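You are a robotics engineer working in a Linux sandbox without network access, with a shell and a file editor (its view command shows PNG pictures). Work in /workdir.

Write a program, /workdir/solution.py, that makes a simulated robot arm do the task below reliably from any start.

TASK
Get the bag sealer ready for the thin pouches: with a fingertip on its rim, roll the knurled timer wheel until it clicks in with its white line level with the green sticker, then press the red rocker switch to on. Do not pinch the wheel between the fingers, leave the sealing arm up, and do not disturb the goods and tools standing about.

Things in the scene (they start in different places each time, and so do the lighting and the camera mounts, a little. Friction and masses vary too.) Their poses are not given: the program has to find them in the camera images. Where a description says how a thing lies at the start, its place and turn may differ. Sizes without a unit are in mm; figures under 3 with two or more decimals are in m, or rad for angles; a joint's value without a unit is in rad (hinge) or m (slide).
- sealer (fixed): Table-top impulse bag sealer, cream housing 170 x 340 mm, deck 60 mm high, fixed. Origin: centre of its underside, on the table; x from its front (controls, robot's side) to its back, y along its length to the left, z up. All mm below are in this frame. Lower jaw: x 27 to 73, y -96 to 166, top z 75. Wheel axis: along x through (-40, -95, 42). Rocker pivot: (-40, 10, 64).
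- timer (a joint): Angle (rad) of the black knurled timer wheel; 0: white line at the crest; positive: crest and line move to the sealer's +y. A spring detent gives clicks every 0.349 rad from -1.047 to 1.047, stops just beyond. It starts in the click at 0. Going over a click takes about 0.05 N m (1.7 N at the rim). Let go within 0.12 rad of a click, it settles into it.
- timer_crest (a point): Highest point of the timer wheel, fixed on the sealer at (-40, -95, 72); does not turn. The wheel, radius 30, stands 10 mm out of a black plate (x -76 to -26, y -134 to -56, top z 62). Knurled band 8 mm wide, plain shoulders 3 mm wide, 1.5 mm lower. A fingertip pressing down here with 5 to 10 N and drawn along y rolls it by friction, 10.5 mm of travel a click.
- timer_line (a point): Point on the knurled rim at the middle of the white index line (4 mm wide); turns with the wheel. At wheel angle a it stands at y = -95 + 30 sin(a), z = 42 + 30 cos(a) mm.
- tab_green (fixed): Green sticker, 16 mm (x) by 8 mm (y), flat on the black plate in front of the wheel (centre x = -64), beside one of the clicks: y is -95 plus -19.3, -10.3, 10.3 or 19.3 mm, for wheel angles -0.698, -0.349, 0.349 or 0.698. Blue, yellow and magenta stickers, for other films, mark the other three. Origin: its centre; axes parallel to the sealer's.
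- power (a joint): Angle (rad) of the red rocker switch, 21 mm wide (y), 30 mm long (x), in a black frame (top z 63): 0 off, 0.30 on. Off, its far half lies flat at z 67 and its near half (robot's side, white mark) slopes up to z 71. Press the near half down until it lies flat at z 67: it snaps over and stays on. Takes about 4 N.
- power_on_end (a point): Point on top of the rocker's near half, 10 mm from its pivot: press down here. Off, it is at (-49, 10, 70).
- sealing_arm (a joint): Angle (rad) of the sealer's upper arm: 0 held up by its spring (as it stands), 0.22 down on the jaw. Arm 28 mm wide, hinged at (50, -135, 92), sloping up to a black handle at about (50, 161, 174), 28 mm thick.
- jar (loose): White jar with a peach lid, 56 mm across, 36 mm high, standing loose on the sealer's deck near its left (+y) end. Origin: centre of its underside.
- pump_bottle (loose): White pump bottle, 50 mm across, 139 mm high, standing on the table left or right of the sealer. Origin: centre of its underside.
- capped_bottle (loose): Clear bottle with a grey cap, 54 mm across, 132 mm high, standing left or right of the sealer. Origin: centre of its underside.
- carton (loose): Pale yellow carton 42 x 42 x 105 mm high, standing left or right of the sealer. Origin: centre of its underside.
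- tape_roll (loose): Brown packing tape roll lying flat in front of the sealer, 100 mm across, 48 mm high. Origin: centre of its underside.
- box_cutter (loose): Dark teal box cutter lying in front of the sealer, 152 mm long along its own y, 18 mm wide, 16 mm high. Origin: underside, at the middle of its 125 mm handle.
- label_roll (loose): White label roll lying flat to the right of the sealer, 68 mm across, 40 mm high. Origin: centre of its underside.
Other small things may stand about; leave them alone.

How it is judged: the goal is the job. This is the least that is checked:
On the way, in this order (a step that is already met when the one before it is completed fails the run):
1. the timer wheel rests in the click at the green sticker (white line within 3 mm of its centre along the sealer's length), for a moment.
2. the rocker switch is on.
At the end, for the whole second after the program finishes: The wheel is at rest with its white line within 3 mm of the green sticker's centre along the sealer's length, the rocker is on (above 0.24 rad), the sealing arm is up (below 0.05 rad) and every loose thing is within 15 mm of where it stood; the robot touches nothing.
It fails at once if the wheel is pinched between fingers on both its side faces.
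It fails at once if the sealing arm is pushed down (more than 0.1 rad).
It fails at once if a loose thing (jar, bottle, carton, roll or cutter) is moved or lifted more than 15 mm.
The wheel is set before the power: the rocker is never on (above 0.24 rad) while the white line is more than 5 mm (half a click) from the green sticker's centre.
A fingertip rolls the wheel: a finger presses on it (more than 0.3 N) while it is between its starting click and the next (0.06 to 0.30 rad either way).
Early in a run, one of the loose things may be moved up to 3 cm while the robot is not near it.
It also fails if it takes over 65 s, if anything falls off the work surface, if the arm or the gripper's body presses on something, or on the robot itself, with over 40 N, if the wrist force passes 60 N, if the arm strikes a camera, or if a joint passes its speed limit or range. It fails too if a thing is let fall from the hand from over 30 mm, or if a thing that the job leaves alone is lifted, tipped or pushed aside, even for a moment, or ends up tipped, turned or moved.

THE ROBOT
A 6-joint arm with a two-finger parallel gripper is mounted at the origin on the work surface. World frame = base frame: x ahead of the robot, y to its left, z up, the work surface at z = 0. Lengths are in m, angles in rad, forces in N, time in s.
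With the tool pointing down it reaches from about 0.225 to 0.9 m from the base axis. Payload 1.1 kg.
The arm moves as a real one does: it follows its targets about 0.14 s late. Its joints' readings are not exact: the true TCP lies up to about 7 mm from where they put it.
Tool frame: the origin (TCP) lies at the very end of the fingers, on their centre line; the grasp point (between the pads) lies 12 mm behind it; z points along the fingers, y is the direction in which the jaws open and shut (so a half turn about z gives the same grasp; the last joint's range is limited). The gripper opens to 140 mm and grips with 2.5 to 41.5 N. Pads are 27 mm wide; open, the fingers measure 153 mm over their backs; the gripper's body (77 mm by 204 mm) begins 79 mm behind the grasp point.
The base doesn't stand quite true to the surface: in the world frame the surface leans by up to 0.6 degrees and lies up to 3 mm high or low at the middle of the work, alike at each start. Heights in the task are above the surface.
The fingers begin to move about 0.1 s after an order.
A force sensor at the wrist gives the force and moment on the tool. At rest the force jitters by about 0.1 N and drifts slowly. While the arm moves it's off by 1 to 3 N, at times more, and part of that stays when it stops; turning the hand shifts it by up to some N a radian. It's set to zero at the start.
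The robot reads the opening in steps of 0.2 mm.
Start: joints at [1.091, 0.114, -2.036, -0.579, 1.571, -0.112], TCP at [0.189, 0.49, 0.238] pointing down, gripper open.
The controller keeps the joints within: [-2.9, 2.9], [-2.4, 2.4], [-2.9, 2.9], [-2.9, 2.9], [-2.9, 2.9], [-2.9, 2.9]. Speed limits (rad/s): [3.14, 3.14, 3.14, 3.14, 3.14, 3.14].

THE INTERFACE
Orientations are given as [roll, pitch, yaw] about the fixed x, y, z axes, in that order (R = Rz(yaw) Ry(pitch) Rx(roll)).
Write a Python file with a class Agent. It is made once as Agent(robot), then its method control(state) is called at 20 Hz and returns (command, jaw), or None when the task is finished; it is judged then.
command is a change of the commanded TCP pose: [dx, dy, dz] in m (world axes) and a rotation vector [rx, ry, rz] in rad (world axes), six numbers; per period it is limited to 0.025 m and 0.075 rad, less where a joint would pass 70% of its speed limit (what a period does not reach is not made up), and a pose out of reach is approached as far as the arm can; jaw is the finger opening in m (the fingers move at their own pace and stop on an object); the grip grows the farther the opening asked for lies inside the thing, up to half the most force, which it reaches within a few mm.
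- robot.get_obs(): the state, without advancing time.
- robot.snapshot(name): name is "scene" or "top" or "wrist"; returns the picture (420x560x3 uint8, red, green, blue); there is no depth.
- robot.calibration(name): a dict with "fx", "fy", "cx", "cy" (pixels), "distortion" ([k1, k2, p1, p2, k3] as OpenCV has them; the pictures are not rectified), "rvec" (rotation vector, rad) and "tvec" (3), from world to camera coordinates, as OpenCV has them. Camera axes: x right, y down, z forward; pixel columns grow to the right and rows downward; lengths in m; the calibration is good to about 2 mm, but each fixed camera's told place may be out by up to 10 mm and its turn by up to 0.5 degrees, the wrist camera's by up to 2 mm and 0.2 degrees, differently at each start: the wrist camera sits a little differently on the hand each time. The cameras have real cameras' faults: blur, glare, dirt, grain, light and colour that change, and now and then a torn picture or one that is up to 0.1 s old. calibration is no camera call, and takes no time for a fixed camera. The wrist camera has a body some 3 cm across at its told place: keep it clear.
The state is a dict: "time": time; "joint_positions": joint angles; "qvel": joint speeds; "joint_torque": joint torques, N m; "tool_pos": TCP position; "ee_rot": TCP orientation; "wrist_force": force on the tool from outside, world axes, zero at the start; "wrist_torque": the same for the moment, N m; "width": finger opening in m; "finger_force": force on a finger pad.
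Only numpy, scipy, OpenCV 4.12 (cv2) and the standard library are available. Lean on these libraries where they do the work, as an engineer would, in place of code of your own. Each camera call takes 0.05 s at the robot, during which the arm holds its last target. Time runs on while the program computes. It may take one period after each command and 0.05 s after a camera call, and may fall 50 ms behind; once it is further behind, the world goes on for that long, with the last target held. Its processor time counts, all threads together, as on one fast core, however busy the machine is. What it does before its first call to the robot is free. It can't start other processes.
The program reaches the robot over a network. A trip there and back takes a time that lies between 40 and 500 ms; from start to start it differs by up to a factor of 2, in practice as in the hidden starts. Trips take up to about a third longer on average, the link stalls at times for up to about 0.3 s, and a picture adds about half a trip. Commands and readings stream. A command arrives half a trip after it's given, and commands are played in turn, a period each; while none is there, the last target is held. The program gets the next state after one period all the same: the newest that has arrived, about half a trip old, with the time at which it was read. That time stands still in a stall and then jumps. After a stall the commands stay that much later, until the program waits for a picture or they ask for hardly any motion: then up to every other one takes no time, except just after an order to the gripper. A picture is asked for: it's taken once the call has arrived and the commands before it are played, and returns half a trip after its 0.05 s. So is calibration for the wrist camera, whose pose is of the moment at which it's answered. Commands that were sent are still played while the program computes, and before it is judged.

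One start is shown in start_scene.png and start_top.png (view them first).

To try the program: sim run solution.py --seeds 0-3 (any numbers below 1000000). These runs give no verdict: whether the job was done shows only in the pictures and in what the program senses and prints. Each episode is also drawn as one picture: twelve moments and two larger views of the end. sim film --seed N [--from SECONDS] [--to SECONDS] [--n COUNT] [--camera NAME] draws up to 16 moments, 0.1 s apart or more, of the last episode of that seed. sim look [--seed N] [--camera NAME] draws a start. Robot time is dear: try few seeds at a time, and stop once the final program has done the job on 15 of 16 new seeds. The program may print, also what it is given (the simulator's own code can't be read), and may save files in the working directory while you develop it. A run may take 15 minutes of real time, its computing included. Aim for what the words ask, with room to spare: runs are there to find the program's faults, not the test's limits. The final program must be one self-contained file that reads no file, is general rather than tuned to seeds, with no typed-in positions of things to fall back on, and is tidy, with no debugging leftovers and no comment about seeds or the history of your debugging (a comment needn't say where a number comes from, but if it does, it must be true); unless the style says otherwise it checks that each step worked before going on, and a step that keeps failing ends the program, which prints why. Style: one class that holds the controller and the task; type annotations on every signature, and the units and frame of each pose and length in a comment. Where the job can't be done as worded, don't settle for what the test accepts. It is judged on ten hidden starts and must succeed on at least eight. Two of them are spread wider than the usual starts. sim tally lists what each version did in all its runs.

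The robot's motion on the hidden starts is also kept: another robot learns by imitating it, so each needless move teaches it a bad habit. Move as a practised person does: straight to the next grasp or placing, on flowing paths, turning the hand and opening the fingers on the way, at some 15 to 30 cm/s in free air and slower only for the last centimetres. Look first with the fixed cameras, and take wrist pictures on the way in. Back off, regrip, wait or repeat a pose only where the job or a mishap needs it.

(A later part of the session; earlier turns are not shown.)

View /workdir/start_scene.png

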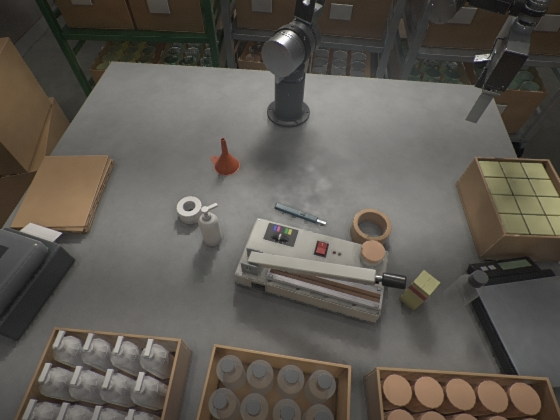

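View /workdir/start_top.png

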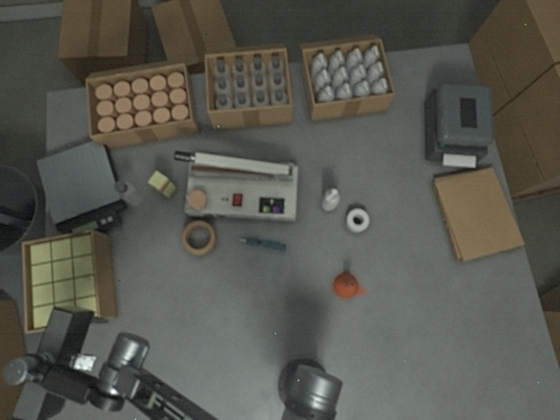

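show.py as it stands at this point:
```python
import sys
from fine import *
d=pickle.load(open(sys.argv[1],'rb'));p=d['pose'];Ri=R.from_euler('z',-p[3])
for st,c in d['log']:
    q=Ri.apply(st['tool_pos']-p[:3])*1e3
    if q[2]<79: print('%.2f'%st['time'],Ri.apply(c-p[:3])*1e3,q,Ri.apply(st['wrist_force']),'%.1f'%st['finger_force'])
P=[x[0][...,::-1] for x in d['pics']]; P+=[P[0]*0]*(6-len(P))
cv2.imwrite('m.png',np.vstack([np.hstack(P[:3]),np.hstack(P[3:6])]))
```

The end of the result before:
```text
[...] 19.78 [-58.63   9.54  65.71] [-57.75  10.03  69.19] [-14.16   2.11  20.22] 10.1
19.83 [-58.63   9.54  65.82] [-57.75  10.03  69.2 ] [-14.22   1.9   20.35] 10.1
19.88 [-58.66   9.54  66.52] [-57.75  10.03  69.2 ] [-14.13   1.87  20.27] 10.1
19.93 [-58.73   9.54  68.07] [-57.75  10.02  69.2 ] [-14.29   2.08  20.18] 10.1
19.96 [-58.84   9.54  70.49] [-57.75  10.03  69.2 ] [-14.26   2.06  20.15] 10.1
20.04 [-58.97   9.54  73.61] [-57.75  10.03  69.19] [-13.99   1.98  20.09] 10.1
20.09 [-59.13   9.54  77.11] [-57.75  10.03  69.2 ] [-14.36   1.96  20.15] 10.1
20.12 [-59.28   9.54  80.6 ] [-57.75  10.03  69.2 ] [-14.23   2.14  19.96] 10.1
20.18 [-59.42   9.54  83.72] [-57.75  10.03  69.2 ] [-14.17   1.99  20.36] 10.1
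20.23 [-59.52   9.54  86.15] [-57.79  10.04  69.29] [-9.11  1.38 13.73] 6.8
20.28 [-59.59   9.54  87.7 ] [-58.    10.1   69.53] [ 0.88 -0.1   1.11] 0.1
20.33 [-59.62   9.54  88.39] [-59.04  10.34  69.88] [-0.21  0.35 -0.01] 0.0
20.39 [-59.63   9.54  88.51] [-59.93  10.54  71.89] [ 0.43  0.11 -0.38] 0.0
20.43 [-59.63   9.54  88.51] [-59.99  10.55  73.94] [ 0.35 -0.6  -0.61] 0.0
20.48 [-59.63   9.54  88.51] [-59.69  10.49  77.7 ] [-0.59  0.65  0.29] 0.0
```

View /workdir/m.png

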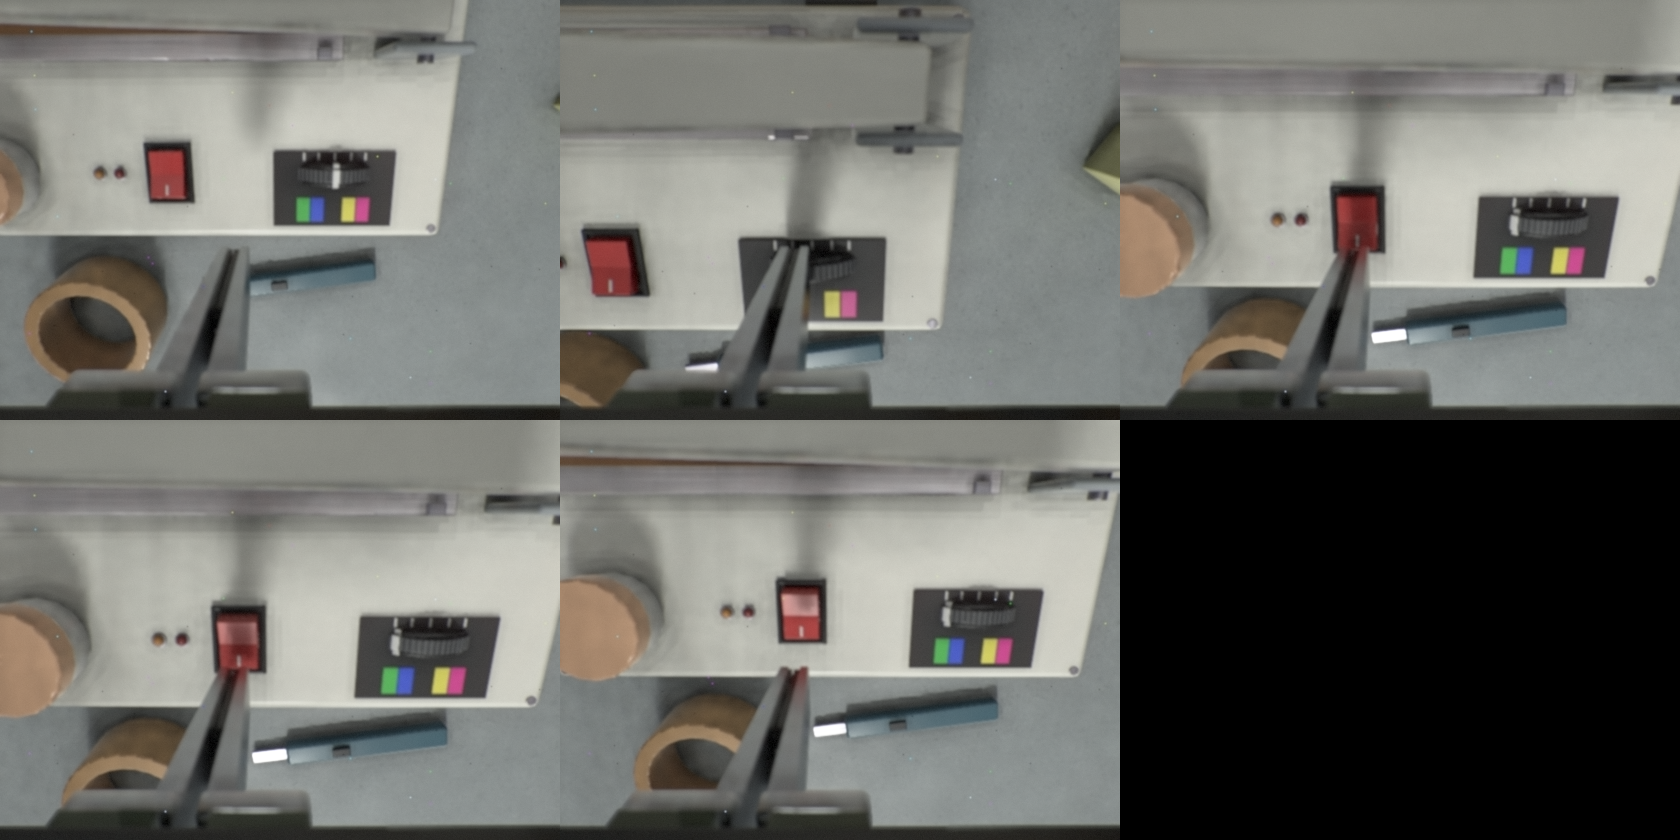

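```bash
cd /workdir; cat > solution.py <<'E'
"""Roll the bag sealer's timer wheel to the green sticker, then switch the sealer on.

The shut fingers serve as one fingertip.  A fixed camera finds the sealer, the wrist
camera measures its control panel on the way in, and touch gives the exact height.

Units are m, rad, N and s unless a comment says otherwise.
World frame: the robot's base.  Sealer frame: origin at the centre of its underside,
x from front to back, y to the left, z up.
A sealer pose is [x, y, z, yaw] of the sealer frame in the world frame.
"""
from typing import Any, Generator, Optional, Sequence

import cv2
import numpy as np
from scipy.ndimage import gaussian_filter1d, map_coordinates
from scipy.optimize import least_squares
from scipy.spatial.transform import Rotation

# A piece of the task: yields one TCP command (m and rad, world axes) per period.
Steps = Generator[np.ndarray, None, Any]

MM = 0.001
PERIOD = 0.05                                        # s
UP = np.array([0.0, 0.0, 1.0])                       # world and sealer frame

# The sealer: m, sealer frame.  Rectangles are (x from, x to, y from, y to).
DECK_Z = 60 * MM
PANEL = np.array([-84, -10, -148, 40]) * MM          # the part of the deck with the controls
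PLATE, PLATE_Z = np.array([-76, -26, -134, -56]) * MM, 62 * MM
FRAME, FRAME_Z = np.array([-59.5, -20.5, -5, 25]) * MM, 63 * MM
ROCKER = np.array([-55, -25, -0.5, 20.5]) * MM
ROCKER_TRAVEL = 4 * MM                               # of its near end, from off to on
WHEEL_AXIS = np.array([-40, -95, 42]) * MM
WHEEL_RADIUS = 30 * MM
CREST = WHEEL_AXIS + WHEEL_RADIUS * UP
STICKER_X = -64 * MM
CLICK = 0.349                                        # rad
STICKER_ANGLES = CLICK * np.array([-2, -1, 1, 2])    # rad

# Places of the TCP: m, sealer frame.
VIEW = np.array([-70, -45, 130]) * MM                # the wrist camera sees the whole panel
ROCKER_FLAT = np.array([-58, 10, 67]) * MM           # the tip covers only the near half
ROCKER_HOVER = np.array([-60, 10, 92]) * MM
CLEAR = np.array([-72, 10, 115]) * MM

# Where the sealer is sought: m, world frame.
WORK_CENTRE = np.array([0.55, 0.0, 0.0])
WORK_HALF_SIZE = 0.42

# Motion and touch.
TRAVEL_SPEED = 0.28                                  # m/s
NEAR_SPEED = 0.16                                    # m/s, over the panel
ROLL_SPEED = 0.025                                   # m/s
CREEP_SPEED = 0.012                                  # m/s
STIFFNESS = 9000.0                                   # N/m, of the arm pressing down
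TOUCH_FORCE = 2.0                                    # N
ROLL_FORCES = (7.0, 9.0, 10.0, 10.0)                 # N, one for each stroke allowed
ROLL_LAG = 1.5 * MM                                  # the tip ends this far behind its target
TIP_HALF_FLAT = 6 * MM                               # flat end of the shut fingers, along tool y
HEIGHT_DOUBT = 6 * MM                                # of a height seen but not yet touched
ANGLE_TOLERANCE = 0.09                               # rad, of the wheel
TRIES = 3


class Agent:
    """Controller and task.  The task is a generator that control() steps through."""

    def __init__(self, robot: Any) -> None:
        self.robot = robot
        self.state = robot.get_obs()
        self.target = np.array(self.state["tool_pos"], float)   # commanded TCP, m, world
        self.target_rot = Rotation.from_euler("xyz", self.state["ee_rot"])   # world
        self.offset = np.zeros(3)     # TCP reading minus target when at rest, m, world
        self.force_zero = 0.0         # vertical wrist force in free air, N
        self.pose = np.zeros(4)       # sealer pose
        self.touched = False          # whether the pose's height comes from touch
        self.steps = self.task()

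    def control(self, state: dict) -> Optional[tuple[np.ndarray, float]]:
        """Give the next command, with the fingers shut, or None at the end."""
        self.state = state
        try:
            return next(self.steps), 0.0
        except StopIteration:
            print("Done: the timer is at the green sticker and the power is on.")
        except RuntimeError as reason:
            print(f"Stopped: {reason}.")
        return None

    # ------------------------------------------------------------------ the task

    def task(self) -> Steps:
        """Find the sealer, set its timer, switch it on."""
        self.find_sealer()
        view = self.aim(VIEW)
        above = np.r_[view[:2], max(self.target[2], view[2])]
        yield from self.move([(self.target + above) / 2, above, view], TRAVEL_SPEED, ramp=0.5)
        goal, angle = yield from self.look()
        yield from self.set_timer(goal, angle)
        yield from self.switch_on()

    def set_timer(self, goal: float, angle: float) -> Steps:
        """Roll the wheel from angle to goal (rad); check it from above the rocker."""
        for force in ROLL_FORCES:
            turn = np.clip(goal - angle, -2 * CLICK, 2 * CLICK)
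            travel = WHEEL_RADIUS * turn + np.sign(turn) * ROLL_LAG
            yield from self.land_on_wheel(-WHEEL_RADIUS * turn / 2, force)
            yield from self.roll(travel, force)
            hover = self.aim(ROCKER_HOVER)
            yield from self.move([self.target + 25 * MM * UP, hover + 5 * MM * UP, hover],
                                 NEAR_SPEED)
            _, angle = yield from self.look()
            print(f"Wheel at {angle:+.2f} rad, green sticker at {goal:+.2f} rad.")
            if abs(angle - goal) < ANGLE_TOLERANCE:
                return
        raise RuntimeError("the wheel does not settle at the green sticker")

    def land_on_wheel(self, side: float, force: float) -> Steps:
        """Press the tip on the wheel with force (N), side (m, sealer y) from the crest."""
        spot = CREST + [0.0, side, -self.rim_drop(side)]
        start = self.aim(spot + (2 * MM if self.touched else HEIGHT_DOUBT) * UP)
        yield from self.move([start + 25 * MM * UP, start], NEAR_SPEED, end_speed=CREEP_SPEED)
        floor = self.aim(spot)[2] - HEIGHT_DOUBT
        for _ in range(round(6.0 / PERIOD)):
            if self.push() > TOUCH_FORCE:
                height = self.state["tool_pos"][2] + 0.1 * MM
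                self.pose[2], self.touched = height - spot[2], True
                yield self.step((self.tip_height() - force / STIFFNESS - self.target[2]) * UP)
                return
            yield self.creep(floor, lead=1.6 * MM)
        yield from self.move([self.aim(VIEW)], NEAR_SPEED)
        raise RuntimeError("the fingertip does not meet the wheel")

    def roll(self, travel: float, force: float) -> Steps:
        """Draw the tip by travel (m, sealer y) over the crest, pressing with force (N)."""
        along = Rotation.from_euler("z", self.pose[3]).apply([0.0, 1.0, 0.0])
        sides = np.sign(travel) * self.profile(abs(travel), ROLL_SPEED, 0.25) - travel / 2
        sides = np.r_[sides, np.full(3, sides[-1])]      # a moment for the click to catch
        for before, after in zip(sides, sides[1:]):
            rise = self.rim_drop(before) - self.rim_drop(after)
            rise += np.clip(self.push() - force, -3.0, 3.0) / STIFFNESS * PERIOD
            yield self.step((after - before) * along + rise * UP)

    def switch_on(self) -> Steps:
        """Press the rocker's near half flat and lift clear."""
        for _ in range(TRIES):
            start = self.aim(ROCKER_FLAT + (ROCKER_TRAVEL + 2 * MM) * UP)
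            yield from self.move([start], NEAR_SPEED, end_speed=CREEP_SPEED)
            is_on = yield from self.press_rocker()
            yield from self.move([self.target + 20 * MM * UP, self.aim(CLEAR)], NEAR_SPEED)
            if is_on:
                yield from self.hold(0.15)
                return
            yield from self.look()
        raise RuntimeError("the rocker does not snap over")

    def press_rocker(self) -> Steps:
        """Push down; return whether the rocker gave way or is felt to lie flat."""
        flat = self.aim(ROCKER_FLAT)[2]      # heights: m, world z, as targets
        floor, met = flat - 2.5 * MM, None
        for _ in range(round(3.5 / PERIOD)):
            height, force = self.tip_height(), self.push()
            if met is None and force > TOUCH_FORCE:
                met = height
                floor = max(floor, met - ROCKER_TRAVEL)
            if met is not None and met - height > 0.65 * ROCKER_TRAVEL:
                print(f"Rocker gave way by {(met - height) / MM:.1f} mm.")
                return True
            if force > 8.0 and abs(height - flat) < 1.5 * MM:
                print("Rocker felt to lie flat.")
                return True
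            yield self.creep(floor, lead=2.4 * MM)
        return False

    @staticmethod
    def rim_drop(side: float) -> float:
        """How far (m) below the crest the tip meets the rim when side (m) off the crest."""
        return max(abs(side) - TIP_HALF_FLAT, 0.0) ** 2 / (2 * WHEEL_RADIUS)

    # ------------------------------------------------------------------ motion

    def aim(self, point: np.ndarray) -> np.ndarray:
        """The target (m, world) that brings the TCP to point (m, sealer frame)."""
        return self.to_world(self.pose, point) - self.offset

    def tip_height(self) -> float:
        """The target height (m, world) that would leave the tip where it is, unloaded."""
        return self.state["tool_pos"][2] - self.offset[2]

    def push(self) -> float:
        """The force (N) with which the tip presses down."""
        return self.state["wrist_force"][2] - self.force_zero

    def step(self, shift: np.ndarray, turn: Sequence[float] = (0.0, 0.0, 0.0)) -> np.ndarray:
        """The command for a shift (m) and a turn (rotation vector, rad), world axes."""
        self.target = self.target + shift
        self.target_rot = Rotation.from_rotvec(turn) * self.target_rot
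        return np.r_[shift, turn]

    def hold(self, seconds: float) -> Steps:
        """Keep the target where it is."""
        for _ in range(round(seconds / PERIOD)):
            yield np.zeros(6)

    def creep(self, floor: float, lead: float) -> np.ndarray:
        """A slow command down towards floor (m, world z).

        The target stays within lead (m) of the tip as last read, which bounds the force
        however late the readings come.
        """
        room = self.target[2] - max(floor, self.tip_height() - lead)
        return self.step(-np.clip(room, 0.0, CREEP_SPEED * PERIOD) * UP)

    @staticmethod
    def profile(length: float, speed: float, ramp: float, end_speed: float = 0.0) -> np.ndarray:
        """Distance (m) gone at each period, with smooth ramps (s) up to speed (m/s) and down."""
        duration = max(length / speed + ramp, 2 * ramp)
        count = int(np.ceil(duration / PERIOD))
        t = (np.arange(count) + 0.5) * PERIOD
        rise = np.sin(np.pi / 2 * np.minimum(t / ramp, 1.0)) ** 2
        speeds = rise * (end_speed + (speed - end_speed) * rise[::-1])
        return length * np.r_[0.0, np.cumsum(speeds)] / speeds.sum()

    def move(self, points: list[np.ndarray], speed: float, ramp: float = 0.25,
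             end_speed: float = 0.0) -> Steps:
        """Follow the Bezier curve from the target over control points (m, world).

        On the way the hand turns to point down, square to the sealer, with its body along
        the sealer's length and so clear of the sealing arm.
        """
        u = np.linspace(0.0, 1.0, 200)[:, None]
        curve = np.array([self.target, *points])[:, None]
        while len(curve) > 1:
            curve = (1 - u) * curve[:-1] + u * curve[1:]
        curve = curve[0]
        arc = np.r_[0.0, np.cumsum(np.linalg.norm(np.diff(curve, axis=0), axis=1))]
        square = Rotation.from_euler("xyz", [np.pi, 0.0, self.pose[3]])
        turn = (square * self.target_rot.inv()).as_rotvec()
        gone = self.profile(arc[-1], speed, ramp, end_speed)
        for before, after in zip(gone, gone[1:]):
            point = np.array([np.interp(after, arc, axis) for axis in curve.T])
            yield self.step(point - self.target, turn * (after - before) / arc[-1])

    # ------------------------------------------------------------------ seeing

    def find_sealer(self) -> None:
        """Set the sealer's rough pose from a fixed camera."""
        for name in ("top", "scene") * TRIES:
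            image, camera = self.robot.snapshot(name), self.robot.calibration(name)
            score, self.pose = self.match_panel(
                image, camera, WORK_CENTRE, WORK_HALF_SIZE, np.radians(np.arange(-60, 61, 5)), 4 * MM)
            if score > 0.65:
                return
        raise RuntimeError("the fixed cameras do not show the sealer")

    def look(self) -> Steps:
        """Refine the sealer's pose with the wrist camera; return green and wheel angle (rad)."""
        for attempt in range(2 * TRIES):
            if attempt in (2, 4):        # glare or dirt: try another line of sight
                other = self.aim(VIEW + np.array([-5, -10 * attempt, 10 * attempt]) * MM)
                yield from self.move([other], NEAR_SPEED)
            yield from self.hold(0.2)
            image, camera = self.robot.snapshot("wrist"), self.robot.calibration("wrist")
            self.state = self.robot.get_obs()
            reading = self.read_panel(image, camera)
            if reading is None:
                continue
            pose, goal, angle = reading
            self.pose = np.r_[pose[:2], self.pose[2] if self.touched else pose[2], pose[3]]
            self.offset = self.state["tool_pos"] - self.target
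            self.force_zero = self.state["wrist_force"][2]
            return goal, angle
        raise RuntimeError("the wrist camera cannot read the control panel")

    def read_panel(self, image: np.ndarray, camera: dict) -> Optional[tuple[np.ndarray, float, float]]:
        """Sealer pose, green sticker's angle and wheel's angle (rad), or None if in doubt."""
        centre = self.to_world(self.pose, [PANEL[:2].mean(), PANEL[2:].mean(), 0.0])
        yaws = self.pose[3] + np.radians(np.arange(-6, 7, 2))
        score, pose = self.match_panel(image, camera, centre, 0.135, yaws, 2 * MM)
        if score < 0.5:
            return None
        agreement, pose = self.fit_edges(image, camera, pose)
        if agreement < 0.65:
            return None
        goal, angle = self.green_angle(image, camera, pose), self.wheel_angle(image, camera, pose)
        return None if goal is None or angle is None else (pose, goal, angle)

    def match_panel(self, image: np.ndarray, camera: dict, centre: np.ndarray, half_size: float,
                    yaws: np.ndarray, cell: float) -> tuple[float, np.ndarray]:
        """Best correlation of a drawing of the panel with the image, and its sealer pose.

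        The search covers a square of half_size (m) about centre (m, world, on the table)
        in steps of cell (m), at each of yaws (rad).
        """
        panel = self.grid(np.arange(*PANEL[:2], cell), np.arange(*PANEL[2:], cell), PLATE_Z)
        drawing = np.full(panel.shape, (170, 170, 160), np.float32)
        for (x0, x1, y0, y1), colour in ((PLATE, 50), (FRAME, 40), (ROCKER, (150, 45, 45))):
            drawing[((panel[..., :2] > (x0, y0)) & (panel[..., :2] < (x1, y1))).all(-1)] = colour
        template = self.light_and_red(cv2.GaussianBlur(drawing, (0, 0), 0.7))
        features = self.light_and_red(image)
        span = np.arange(-half_size, half_size, cell)
        square = self.grid(span, span, PLATE_Z)
        found = []
        for yaw in yaws:
            turned = np.r_[centre, yaw]
            pixels = self.project(camera, turned, square).astype(np.float32)
            plan = cv2.remap(features, pixels, None, cv2.INTER_LINEAR, borderMode=cv2.BORDER_REPLICATE)
            _, score, _, (col, row) = cv2.minMaxLoc(cv2.matchTemplate(plan, template, cv2.TM_CCOEFF_NORMED))
            found.append((score, np.r_[self.to_world(turned, square[row, col] - panel[0, 0]), yaw]))
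        return max(found, key=lambda match: match[0])

    def fit_edges(self, image: np.ndarray, camera: dict, pose: np.ndarray) -> tuple[float, np.ndarray]:
        """Fit the sealer pose to the outlines of plate and frame.

        Returns the share of outline points that agree with it, and the pose.
        """
        points, normals = self.outlines(self.eye(camera, pose))
        rows = np.arange(len(points))
        fit = np.r_[pose, 0.0]           # the pose, and how far (pixels) blur shifts the edges
        for reach in (6 * MM, 3 * MM, 2 * MM):
            shifts = np.arange(-reach, reach, 0.1 * MM)
            rays = points[:, None] + shifts[:, None] * normals[:, None]
            pixels = self.project(camera, fit[:4], rays)
            slope = gaussian_filter1d(self.sample(image[..., 1], pixels), 5.0, axis=1, order=1)
            edges = pixels[rows, slope.argmax(axis=1)]
            across = pixels[:, -1] - pixels[:, 0]
            across /= np.linalg.norm(across, axis=1, keepdims=True)
            result = least_squares(
                lambda p: ((self.project(camera, p[:4], points) - edges) * across).sum(1) + p[4],
                fit, loss="cauchy", f_scale=reach / (4 * MM), x_scale=[MM, MM, MM, 0.01, 1.0], ftol=1e-4)
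            fit = result.x
        return float(np.mean(np.abs(result.fun) < 1.0)), fit[:4]

    @staticmethod
    def outlines(eye: np.ndarray) -> tuple[np.ndarray, np.ndarray]:
        """Outline points of plate and frame as seen from eye, and their outward normals.

        All in m, sealer frame.  A side that faces the eye is outlined by its foot on the deck.
        """
        points, normals = [], []
        for (x0, x1, y0, y1), top in ((PLATE, PLATE_Z), (FRAME, FRAME_Z)):
            corners = np.array([[x0, y0], [x1, y0], [x1, y1], [x0, y1], [x0, y0]])
            for a, b in zip(corners, corners[1:]):
                length = np.linalg.norm(b - a)
                along = (b - a) / length
                normal = np.array([along[1], -along[0]])
                z = DECK_Z if (eye[:2] - a) @ normal > 0 else top
                for distance in np.arange(3 * MM, length - 2.5 * MM, 2 * MM):
                    points.append([*(a + distance * along), z])
                    normals.append([*normal, 0.0])
        return np.array(points), np.array(normals)

    def green_angle(self, image: np.ndarray, camera: dict, pose: np.ndarray) -> Optional[float]:
        """The wheel angle (rad) that the green sticker marks, or None if none stands out."""
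        greenness = []
        for y in WHEEL_AXIS[1] + WHEEL_RADIUS * np.sin(STICKER_ANGLES):
            patch = self.grid(STICKER_X + np.arange(-6, 7) * MM, y + np.arange(-2, 3) * MM, PLATE_Z)
            pixels = self.project(camera, pose, patch)
            red, green, blue = (np.median(self.sample(image[..., c], pixels)) for c in range(3))
            greenness.append((green - max(red, blue)) / (green + 10.0))
        second, best = np.argsort(greenness)[-2:]
        if greenness[best] < max(greenness[second], 0.0) + 0.08:
            return None
        return float(STICKER_ANGLES[best])

    def wheel_angle(self, image: np.ndarray, camera: dict, pose: np.ndarray) -> Optional[float]:
        """The angle (rad) of the white line on the rim, or None if it does not stand out."""
        angles = np.arange(-1.15, 1.15, 0.01)
        outward = np.c_[np.zeros_like(angles), np.sin(angles), np.cos(angles)]
        rim = WHEEL_AXIS + WHEEL_RADIUS * outward
        sight = self.eye(camera, pose) - rim
        seen = (sight * outward).sum(1) > 0.1 * np.linalg.norm(sight, axis=1)
        angles = angles[seen]
        band = rim[seen, None] + np.outer(np.linspace(-3.5, 3.5, 15) * MM, [1.0, 0.0, 0.0])
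        # The line crosses the whole band, which glints on the knurls do not.
        light = np.percentile(self.sample(image.min(axis=2), self.project(camera, pose, band)), 20, axis=1)
        light = gaussian_filter1d(light - np.median(light), 2.0)
        near = np.abs(angles - angles[light.argmax()]) < CLICK / 2
        if light.max() < max(20.0, 1.6 * light[~near].max()):
            return None
        return float(np.average(angles[near], weights=np.maximum(light[near] - light.max() / 2, 0.0)))

    @staticmethod
    def light_and_red(image: np.ndarray) -> np.ndarray:
        """Log brightness and redness of an RGB image: lighting only offsets them."""
        red, green, blue = cv2.split(np.log(image.astype(np.float32) + 12.0))
        return cv2.merge([(red + green + blue) / 3, 2 * red - green - blue])

    @staticmethod
    def sample(channel: np.ndarray, pixels: np.ndarray) -> np.ndarray:
        """Values of an image channel at pixels (column, row)."""
        return map_coordinates(channel, [pixels[..., 1], pixels[..., 0]], float, order=1, mode="nearest")

    @staticmethod
    def grid(xs: np.ndarray, ys: np.ndarray, z: float) -> np.ndarray:
        """A level grid of points (m, any frame), rows along x."""
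        return np.stack(np.meshgrid(xs, ys, [z], indexing="ij"), axis=-1)[:, :, 0]

    @staticmethod
    def to_world(pose: np.ndarray, points: Any) -> np.ndarray:
        """Points (m) from the frame of a sealer pose to the world frame."""
        return np.asarray(points) @ Rotation.from_euler("z", pose[3]).as_matrix().T + pose[:3]

    @staticmethod
    def eye(camera: dict, pose: np.ndarray) -> np.ndarray:
        """A camera's place (m) in the frame of a sealer pose."""
        place = -Rotation.from_rotvec(camera["rvec"]).inv().apply(camera["tvec"])
        return Rotation.from_euler("z", -pose[3]).apply(place - pose[:3])

    def project(self, camera: dict, pose: np.ndarray, points: np.ndarray) -> np.ndarray:
        """Pixels (column, row) of points (m) in the frame of a sealer pose.

        Radial distortion only; cv2.projectPoints is too slow for whole grids.
        """
        rotation = Rotation.from_rotvec(camera["rvec"]).as_matrix()
        seen = self.to_world(pose, points) @ rotation.T + camera["tvec"]
        ideal = seen[..., :2] / seen[..., 2:]
        r2 = ideal[..., :1] ** 2 + ideal[..., 1:] ** 2
        k1, k2, _, _, k3 = camera["distortion"]
        bent = ideal * (1 + r2 * (k1 + r2 * (k2 + r2 * k3)))
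        return bent * [camera["fx"], camera["fy"]] + [camera["cx"], camera["cy"]]
E
cat > off.py <<'E'
import pickle,glob,time,sys,numpy as np,cv2
import solution as S
from solution import *
np.set_printoptions(precision=2,suppress=True,linewidth=160)
A=Agent.__new__(Agent)
Y=np.radians(np.arange(-60,61,5))
for f in sorted(glob.glob('d/p0*')):
    d=pickle.load(open(f,'rb'))
    for n in('top','scene'):
        t=time.process_time();s,p=A.match_panel(*d[n][:2],WORK_CENTRE,WORK_HALF_SIZE,Y,.004);print(n,s,p*1e3,time.process_time()-t)
for f in sorted(glob.glob('d/p[12]*')):
    d=pickle.load(open(f,'rb'))
    s,A.pose=A.match_panel(*d['top'],WORK_CENTRE,WORK_HALF_SIZE,Y,.004);print(f,s,A.pose*1e3)
    for im,c,*_ in d['pics']:
        centre = A.to_world(A.pose, [PANEL[:2].mean(), PANEL[2:].mean(), 0.0])
        sc,p=A.match_panel(im,c,centre,.135,A.pose[3]+np.radians(np.arange(-6,7,2)),.002)
        ag,p=A.fit_edges(im,c,p)
        t=time.process_time();r=A.read_panel(im,c);t=time.process_time()-t
        print('  %.2f %.2f'%(sc,ag),A.to_world(p,CREST)*1e3,'%.2f'%np.degrees(p[3]),A.green_angle(im,c,p),A.wheel_angle(im,c,p),'%.3f'%t)
E
OMP_NUM_THREADS=1 python3 off.py
```

```text
top 0.8756322860717773 [ 550.41  -91.21    0.   -261.8 ] 0.12305820699999998
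scene 0.850407600402832 [ 543.71  -85.28    0.   -261.8 ] 0.12872378
top 0.8870250582695007 [461.95 158.61   0.   261.8 ] 0.12576207799999994
scene 0.8256078362464905 [473.82 145.23   0.   261.8 ] 0.12765233899999995
d/p1_0039.pkl 0.8549782037734985 [566. -64.   0.   0.]
  0.84 1.00 [ 526.59 -156.56   77.2 ] 2.15 0.349 -0.0014956967338642722 0.041
  0.82 0.97 [ 526.46 -156.9    77.2 ] 2.20 0.349 -0.004234338294212602 0.043
  0.79 0.93 [ 527.18 -157.46   78.61] 2.29 0.349 0.005087111428423379 0.041
  0.79 0.99 [ 526.12 -156.91   76.75] 2.08 0.349 -0.006969612156699964 0.044
d/p1_2832.pkl 0.8700902462005615 [622.02 102.12   0.   261.8 ]
  0.87 0.94 [615.99  -4.    76.25] 15.34 0.698 -0.003911526265437615 0.041
  0.86 0.98 [615.78  -4.37  75.9 ] 15.21 0.698 -0.007960326374971417 0.044
  0.85 0.97 [616.41  -4.68  77.11] 15.19 0.698 -0.005864990982466809 0.042
  0.82 0.94 [615.75  -4.4   76.03] 15.15 0.698 -0.009969896617899912 0.042
d/p1_9338.pkl 0.8756322860717773 [ 550.41  -91.21    0.   -261.8 ]
  0.86 0.98 [ 476.85 -178.62   75.33] -14.75 -0.349 0.0006093654804123946 0.041
  0.85 1.00 [ 476.7  -178.74   75.57] -14.76 -0.349 -0.0008471643874423279 0.043
  0.78 0.93 [ 477.22 -179.26   76.56] -14.84 -0.349 0.004325932837638407 0.043
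  0.84 0.98 [ 476.39 -178.6    75.21] -14.70 -0.349 -0.008338574681935582 0.041
d/p2_2832.pkl 0.8700902462005615 [622.02 102.12   0.   261.8 ]
  0.86 0.98 [615.87  -4.54  76.11] 15.22 0.698 -0.007931077400580099 0.044
  0.79 0.87 [616.36  -4.65  77.1 ] 15.34 None None 0.046
  0.80 0.96 [615.42  -4.59  76.13] 15.08 0.698 0.6899438847378373 0.046
  0.75 0.97 [615.62  -4.72  76.13] 15.05 0.698 0.6909631083066196 0.042
  0.77 0.96 [615.78  -4.54  75.99] 15.17 0.698 0.6906542184412192 0.043
```

```bash
cd /workdir; cat > mk.sh <<'E'
python3 - <<'P'
s=open('solution.py').read().replace('class Agent:','class Base:')
s+='''
import pickle
class Spy:
    def __init__(s,r,d): s.r=r; s.d=d
    def get_obs(s): return s.r.get_obs()
    def snapshot(s,n): s.im=s.r.snapshot(n); return s.im
    def calibration(s,n):
        c=s.r.calibration(n); s.d['pics' if n=='wrist' else 'fixed'].append((s.im,c)); return c
class Agent(Base):
    def __init__(s,r):
        s.d={'pics':[],'fixed':[],'log':[]}; super().__init__(Spy(r,s.d))
    def control(s,st):
        c=super().control(st)
        s.d['log'].append((dict(st),s.target+s.offset,s.pose.copy(),s.touched,s.force_zero))
        if c is None:
            s.robot.snapshot('wrist'); s.robot.calibration('wrist')
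            n='d/r_%04d.pkl'%(abs(s.d['fixed'][0][1]['tvec'][0])*1e6%10000); print(n)
            L=s.d['log']; k=[l[3] for l in L].index(True); print('touch-vision mm %.2f'%((L[k][2][2]-L[k-1][2][2])*1e3),'pose',L[k][2].round(3))
            pickle.dump(s.d,open('/workdir/'+n,'wb'))
        return c
'''
open('dev.py','w').write(s)
P
E
sh mk.sh; sim run dev.py --seeds 5-8
cat > show.py <<'E'
import sys,pickle,numpy as np,cv2
from scipy.spatial.transform import Rotation as R
rows=[]
for f in sys.argv[1:]:
    d=pickle.load(open(f,'rb'));L=d['log'];p=L[-1][2];Ri=R.from_euler('z',-p[3])
    t=np.array([l[0]['time'] for l in L]);q=Ri.apply([l[0]['tool_pos']-p[:3] for l in L])*1e3;c=Ri.apply([l[1]-p[:3] for l in L])*1e3;F=Ri.apply([l[0]['wrist_force'] for l in L])
    im=np.full((330,1100,3),255,np.uint8);X=lambda t:(t-3)*100
    def pl(v,lo,hi,col,th=1): cv2.polylines(im,[np.c_[X(t),np.clip(330*(hi-v)/(hi-lo),-9,340)].astype(np.int32)],False,col,th,cv2.LINE_AA)
    for g in range(-10,21,5): pl(t*0+g,-12,21,(220,220,220) if g else (120,120,120))
    for g in range(3,14): cv2.line(im,(X(g),0),(X(g),330),(220,220,220))
    pl(F[:,2],-12,21,(0,0,255),2);pl(F[:,1],-12,21,(0,160,0));pl(F[:,0],-12,21,(0,160,255))
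    pl(q[:,2]-72,-12,21,(255,0,0),2);pl(c[:,2]-72,-12,21,(255,160,160));pl(q[:,1]+95,-12,21,(0,0,0),2);pl(c[:,1]+95,-12,21,(140,140,140));pl(q[:,0]+40,-12,21,(255,0,255))
    cv2.putText(im,f,(5,15),0,.5,(0,0,0))
    rows.append(np.hstack([im,d['pics'][-1][0][45:375,:,::-1]]))
cv2.imwrite('m.png',np.vstack(rows))
E
python3 show.py d/r_*
```

View /workdir/m.png

```text
seed 5: ran (14.15 s, 0.18 s of it while the program computed)
  peaks (forces smoothed over 0.04 s; joint_speed as a share of its limit): {'wrist_N': 15.42, 'joint_speed': 0.21}
  printed:
    Wheel at +0.69 rad, green sticker at +0.70 rad.
    Rocker gave way by 2.7 mm.
    Done: the timer is at the green sticker and the power is on.
    d/r_1418.pkl
    touch-vision mm 2.06 pose [ 0.606  0.01   0.006 -0.142]
seed 6: ran (13.87 s, 0.2 s of it while the program computed)
  peaks (forces smoothed over 0.04 s; joint_speed as a share of its limit): {'wrist_N': 17.07, 'joint_speed': 0.22}
  printed:
    Wheel at -0.37 rad, green sticker at -0.35 rad.
    Rocker gave way by 2.9 mm.
    Done: the timer is at the green sticker and the power is on.
    d/r_8438.pkl
    touch-vision mm -0.26 pose [ 0.578 -0.035  0.006 -0.085]
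seed 7: ran (14.42 s, 0.19 s of it while the program computed)
  peaks (forces smoothed over 0.04 s; joint_speed as a share of its limit): {'wrist_N': 18.8, 'joint_speed': 0.21}
  printed:
    Wheel at -0.74 rad, green sticker at -0.70 rad.
    Rocker gave way by 3.2 mm.
    Done: the timer is at the green sticker and the power is on.
    d/r_0927.pkl
    touch-vision mm 0.78 pose [ 0.583  0.034  0.006 -0.177]
seed 8: ran (12.95 s, 0.17 s of it while the program computed)
  peaks (forces smoothed over 0.04 s; joint_speed as a share of its limit): {'wrist_N': 16.26, 'joint_speed': 0.21}
  printed:
    Wheel at +0.34 rad, green sticker at +0.35 rad.
    Rocker gave way by 2.9 mm.
    Done: the timer is at the green sticker and the power is on.
    d/r_6440.pkl
    touch-vision mm 1.04 pose [0.602 0.015 0.007 0.158]
seed 5 drawn, picture: /workdir/pics/film_10_5.png
seed 6 drawn, picture: /workdir/pics/film_10_6.png
seed 7 drawn, picture: /workdir/pics/film_10_7.png
seed 8 drawn, picture: /workdir/pics/film_10_8.png
4 run
```

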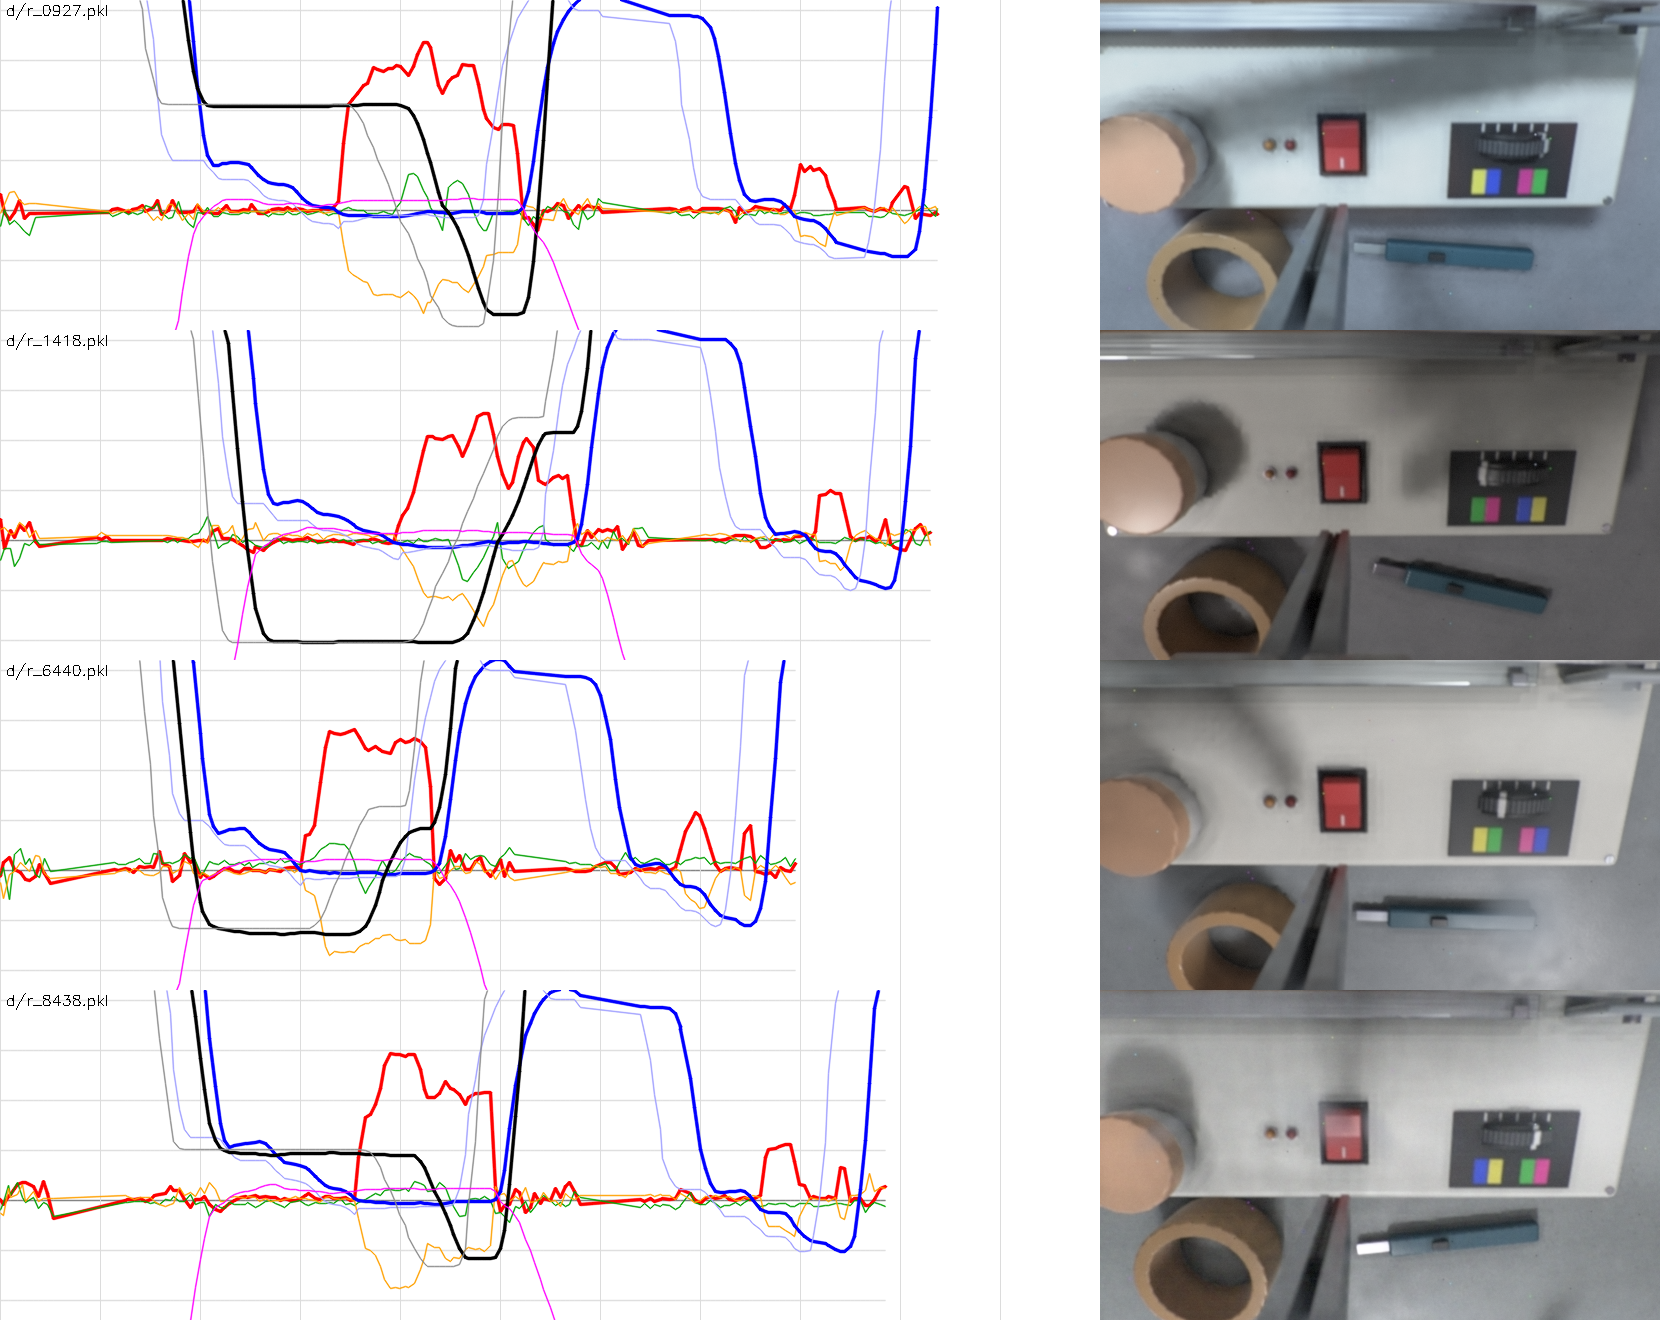

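```bash
cd /workdir; python3 - <<'E'
s=open('solution.py').read()
def rep(a,b):
    global s
    assert s.count(a)==1,a
    s=s.replace(a,b)
rep('''ROCKER_FLAT = np.array([-58, 10, 67]) * MM           # the tip covers only the near half
ROCKER_HOVER = np.array([-60, 10, 92]) * MM
CLEAR = np.array([-72, 10, 115]) * MM
''','''CHECK = np.array([-58, -18, 98]) * MM                # between wheel and rocker, hiding neither
ROCKER_FLAT = np.array([-58, 10, 67]) * MM           # the tip covers only the near half
CLEAR = np.array([-72, 10, 115]) * MM                # where the hand ends
''')
rep('''CREEP_SPEED = 0.012                                  # m/s
STIFFNESS = 9000.0                                   # N/m, of the arm pressing down
TOUCH_FORCE = 2.0                                    # N
ROLL_FORCES = (7.0, 9.0, 10.0, 10.0)                 # N, one for each stroke allowed
''','''LAND_SPEED = 0.0045                                  # m/s of height, onto the wheel
PRESS_SPEED = 0.010                                  # m/s, onto the rocker
STIFFNESS = 4500.0                                   # N per m of height, pressing along slant()
TOUCH_FORCE = 1.8                                    # N
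ROLL_FORCES = (7.0, 8.5, 10.0, 10.0)                 # N, one for each stroke allowed
''')
rep("HEIGHT_DOUBT = 6 * MM  ","HEIGHT_DOUBT = 4.5 * MM")
rep("check it from above the rocker.","check it on the way to the rocker.")
rep('''            hover = self.aim(ROCKER_HOVER)
            yield from self.move([self.target + 25 * MM * UP, hover + 5 * MM * UP, hover],
                                 NEAR_SPEED)
''','''            yield from self.move([self.target + 25 * MM * UP, self.aim(CHECK)], NEAR_SPEED)
''')
a=s.index("        start = self.aim(spot + (2");b=s.index("        yield from self.move([self.aim(VIEW)], NEAR")
s=s[:a]+'''        slant = self.slant()
        start = self.aim(spot) + (2 * MM if self.touched else HEIGHT_DOUBT) * slant
        yield from self.move([start + 25 * MM * UP, start], NEAR_SPEED, end_speed=LAND_SPEED)
        floor = self.aim(spot)[2] - HEIGHT_DOUBT - 2 * MM       # m, world z
        for _ in range(round(5.0 / PERIOD)):
            if self.push() > TOUCH_FORCE:
                self.pose[2], self.touched = self.state["tool_pos"][2] - spot[2], True
                yield self.step((self.tip_height() - force / STIFFNESS - self.target[2]) * slant)
                return
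            yield self.step(-self.descent(start[2], floor, LAND_SPEED, lead=2.5 * MM) * slant)
'''+s[b:]
rep('''            rise += np.clip(self.push() - force, -3.0, 3.0) / STIFFNESS * PERIOD
            yield self.step((after - before) * along + rise * UP)
''','''            ease = np.clip(self.push() - force, -2.0, 3.0) / STIFFNESS * PERIOD
            yield self.step((after - before) * along + rise * UP + ease * self.slant())
''')
rep('''            yield from self.move([start], NEAR_SPEED, end_speed=CREEP_SPEED)
''','''            yield from self.move([start + 20 * MM * UP, start], NEAR_SPEED, end_speed=PRESS_SPEED)
''')
rep('''                yield from self.hold(0.15)
''','')
rep('''        floor, met = flat - 2.5 * MM, None
''','''        top, floor, met = self.target[2], flat - 1.8 * MM, None
''')
rep("            yield self.creep(floor, lead=2.4 * MM)\n","            yield self.step(-self.descent(top, floor, PRESS_SPEED, lead=3.8 * MM) * UP)\n")
a=s.index("    def creep(");b=s.index("    @staticmethod\n    def profile")
s=s[:a]+'''    def slant(self) -> np.ndarray:
        """The line (world axes, per unit of height) along which to press on the wheel.

        Sent straight down, the arm also shoves outwards; drawn in towards its base as it
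        goes down, it presses squarely and more softly.
        """
        return np.r_[self.target[:2] / np.linalg.norm(self.target[:2]), 1.0]

    def descent(self, top: float, floor: float, speed: float, lead: float) -> float:
        """This period's drop (m) on the way from top to floor (m, world z) at speed (m/s).

        The target stays within lead (m) of the tip as last read, which bounds the force
        however late the readings come.
        """
        lowest = max(floor, min(top, self.tip_height()) - lead)
        return float(np.clip(self.target[2] - lowest, 0.0, speed * PERIOD))

'''+s[b:]
open('solution.py','w').write(s)
E
sh mk.sh; mkdir -p d/old; mv d/r_* d/old; sim run dev.py --seeds 9-12; python3 show.py d/r_*
```

View /workdir/m.png

```text
seed 9: ran (14.9 s, 0.14 s of it while the program computed)
  peaks (forces smoothed over 0.04 s; joint_speed as a share of its limit): {'wrist_N': 12.34, 'joint_speed': 0.21}
  printed:
    Wheel at +0.70 rad, green sticker at +0.70 rad.
    Rocker gave way by 2.8 mm.
    Done: the timer is at the green sticker and the power is on.
    d/r_9975.pkl
    touch-vision mm 0.71 pose [0.552 0.027 0.006 0.156]
seed 10: ran (12.03 s, 0.19 s of it while the program computed)
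  peaks (forces smoothed over 0.04 s; joint_speed as a share of its limit): {'wrist_N': 11.34, 'joint_speed': 0.21}
  printed:
    Wheel at +0.34 rad, green sticker at +0.35 rad.
    Rocker gave way by 3.1 mm.
    Done: the timer is at the green sticker and the power is on.
    d/r_6824.pkl
    touch-vision mm 2.13 pose [ 0.645 -0.053  0.007 -0.221]
seed 11: ran (12.54 s, 0.14 s of it while the program computed)
  peaks (forces smoothed over 0.04 s; joint_speed as a share of its limit): {'wrist_N': 8.38, 'joint_speed': 0.22}
  printed:
    Wheel at +0.33 rad, green sticker at +0.35 rad.
    Rocker gave way by 2.6 mm.
    Done: the timer is at the green sticker and the power is on.
    d/r_1427.pkl
    touch-vision mm 2.49 pose [ 0.571 -0.03   0.005 -0.293]
seed 12: ran (11.97 s, 0.14 s of it while the program computed)
  peaks (forces smoothed over 0.04 s; joint_speed as a share of its limit): {'wrist_N': 9.07, 'joint_speed': 0.2}
  printed:
    Wheel at +0.67 rad, green sticker at +0.70 rad.
    Rocker gave way by 2.9 mm.
    Done: the timer is at the green sticker and the power is on.
    d/r_2357.pkl
    touch-vision mm 1.10 pose [ 0.564  0.106  0.006 -0.205]
seed 9 drawn, picture: /workdir/pics/film_14_9.png
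seed 10 drawn, picture: /workdir/pics/film_14_10.png
seed 11 drawn, picture: /workdir/pics/film_14_11.png
seed 12 drawn, picture: /workdir/pics/film_14_12.png
4 run
```

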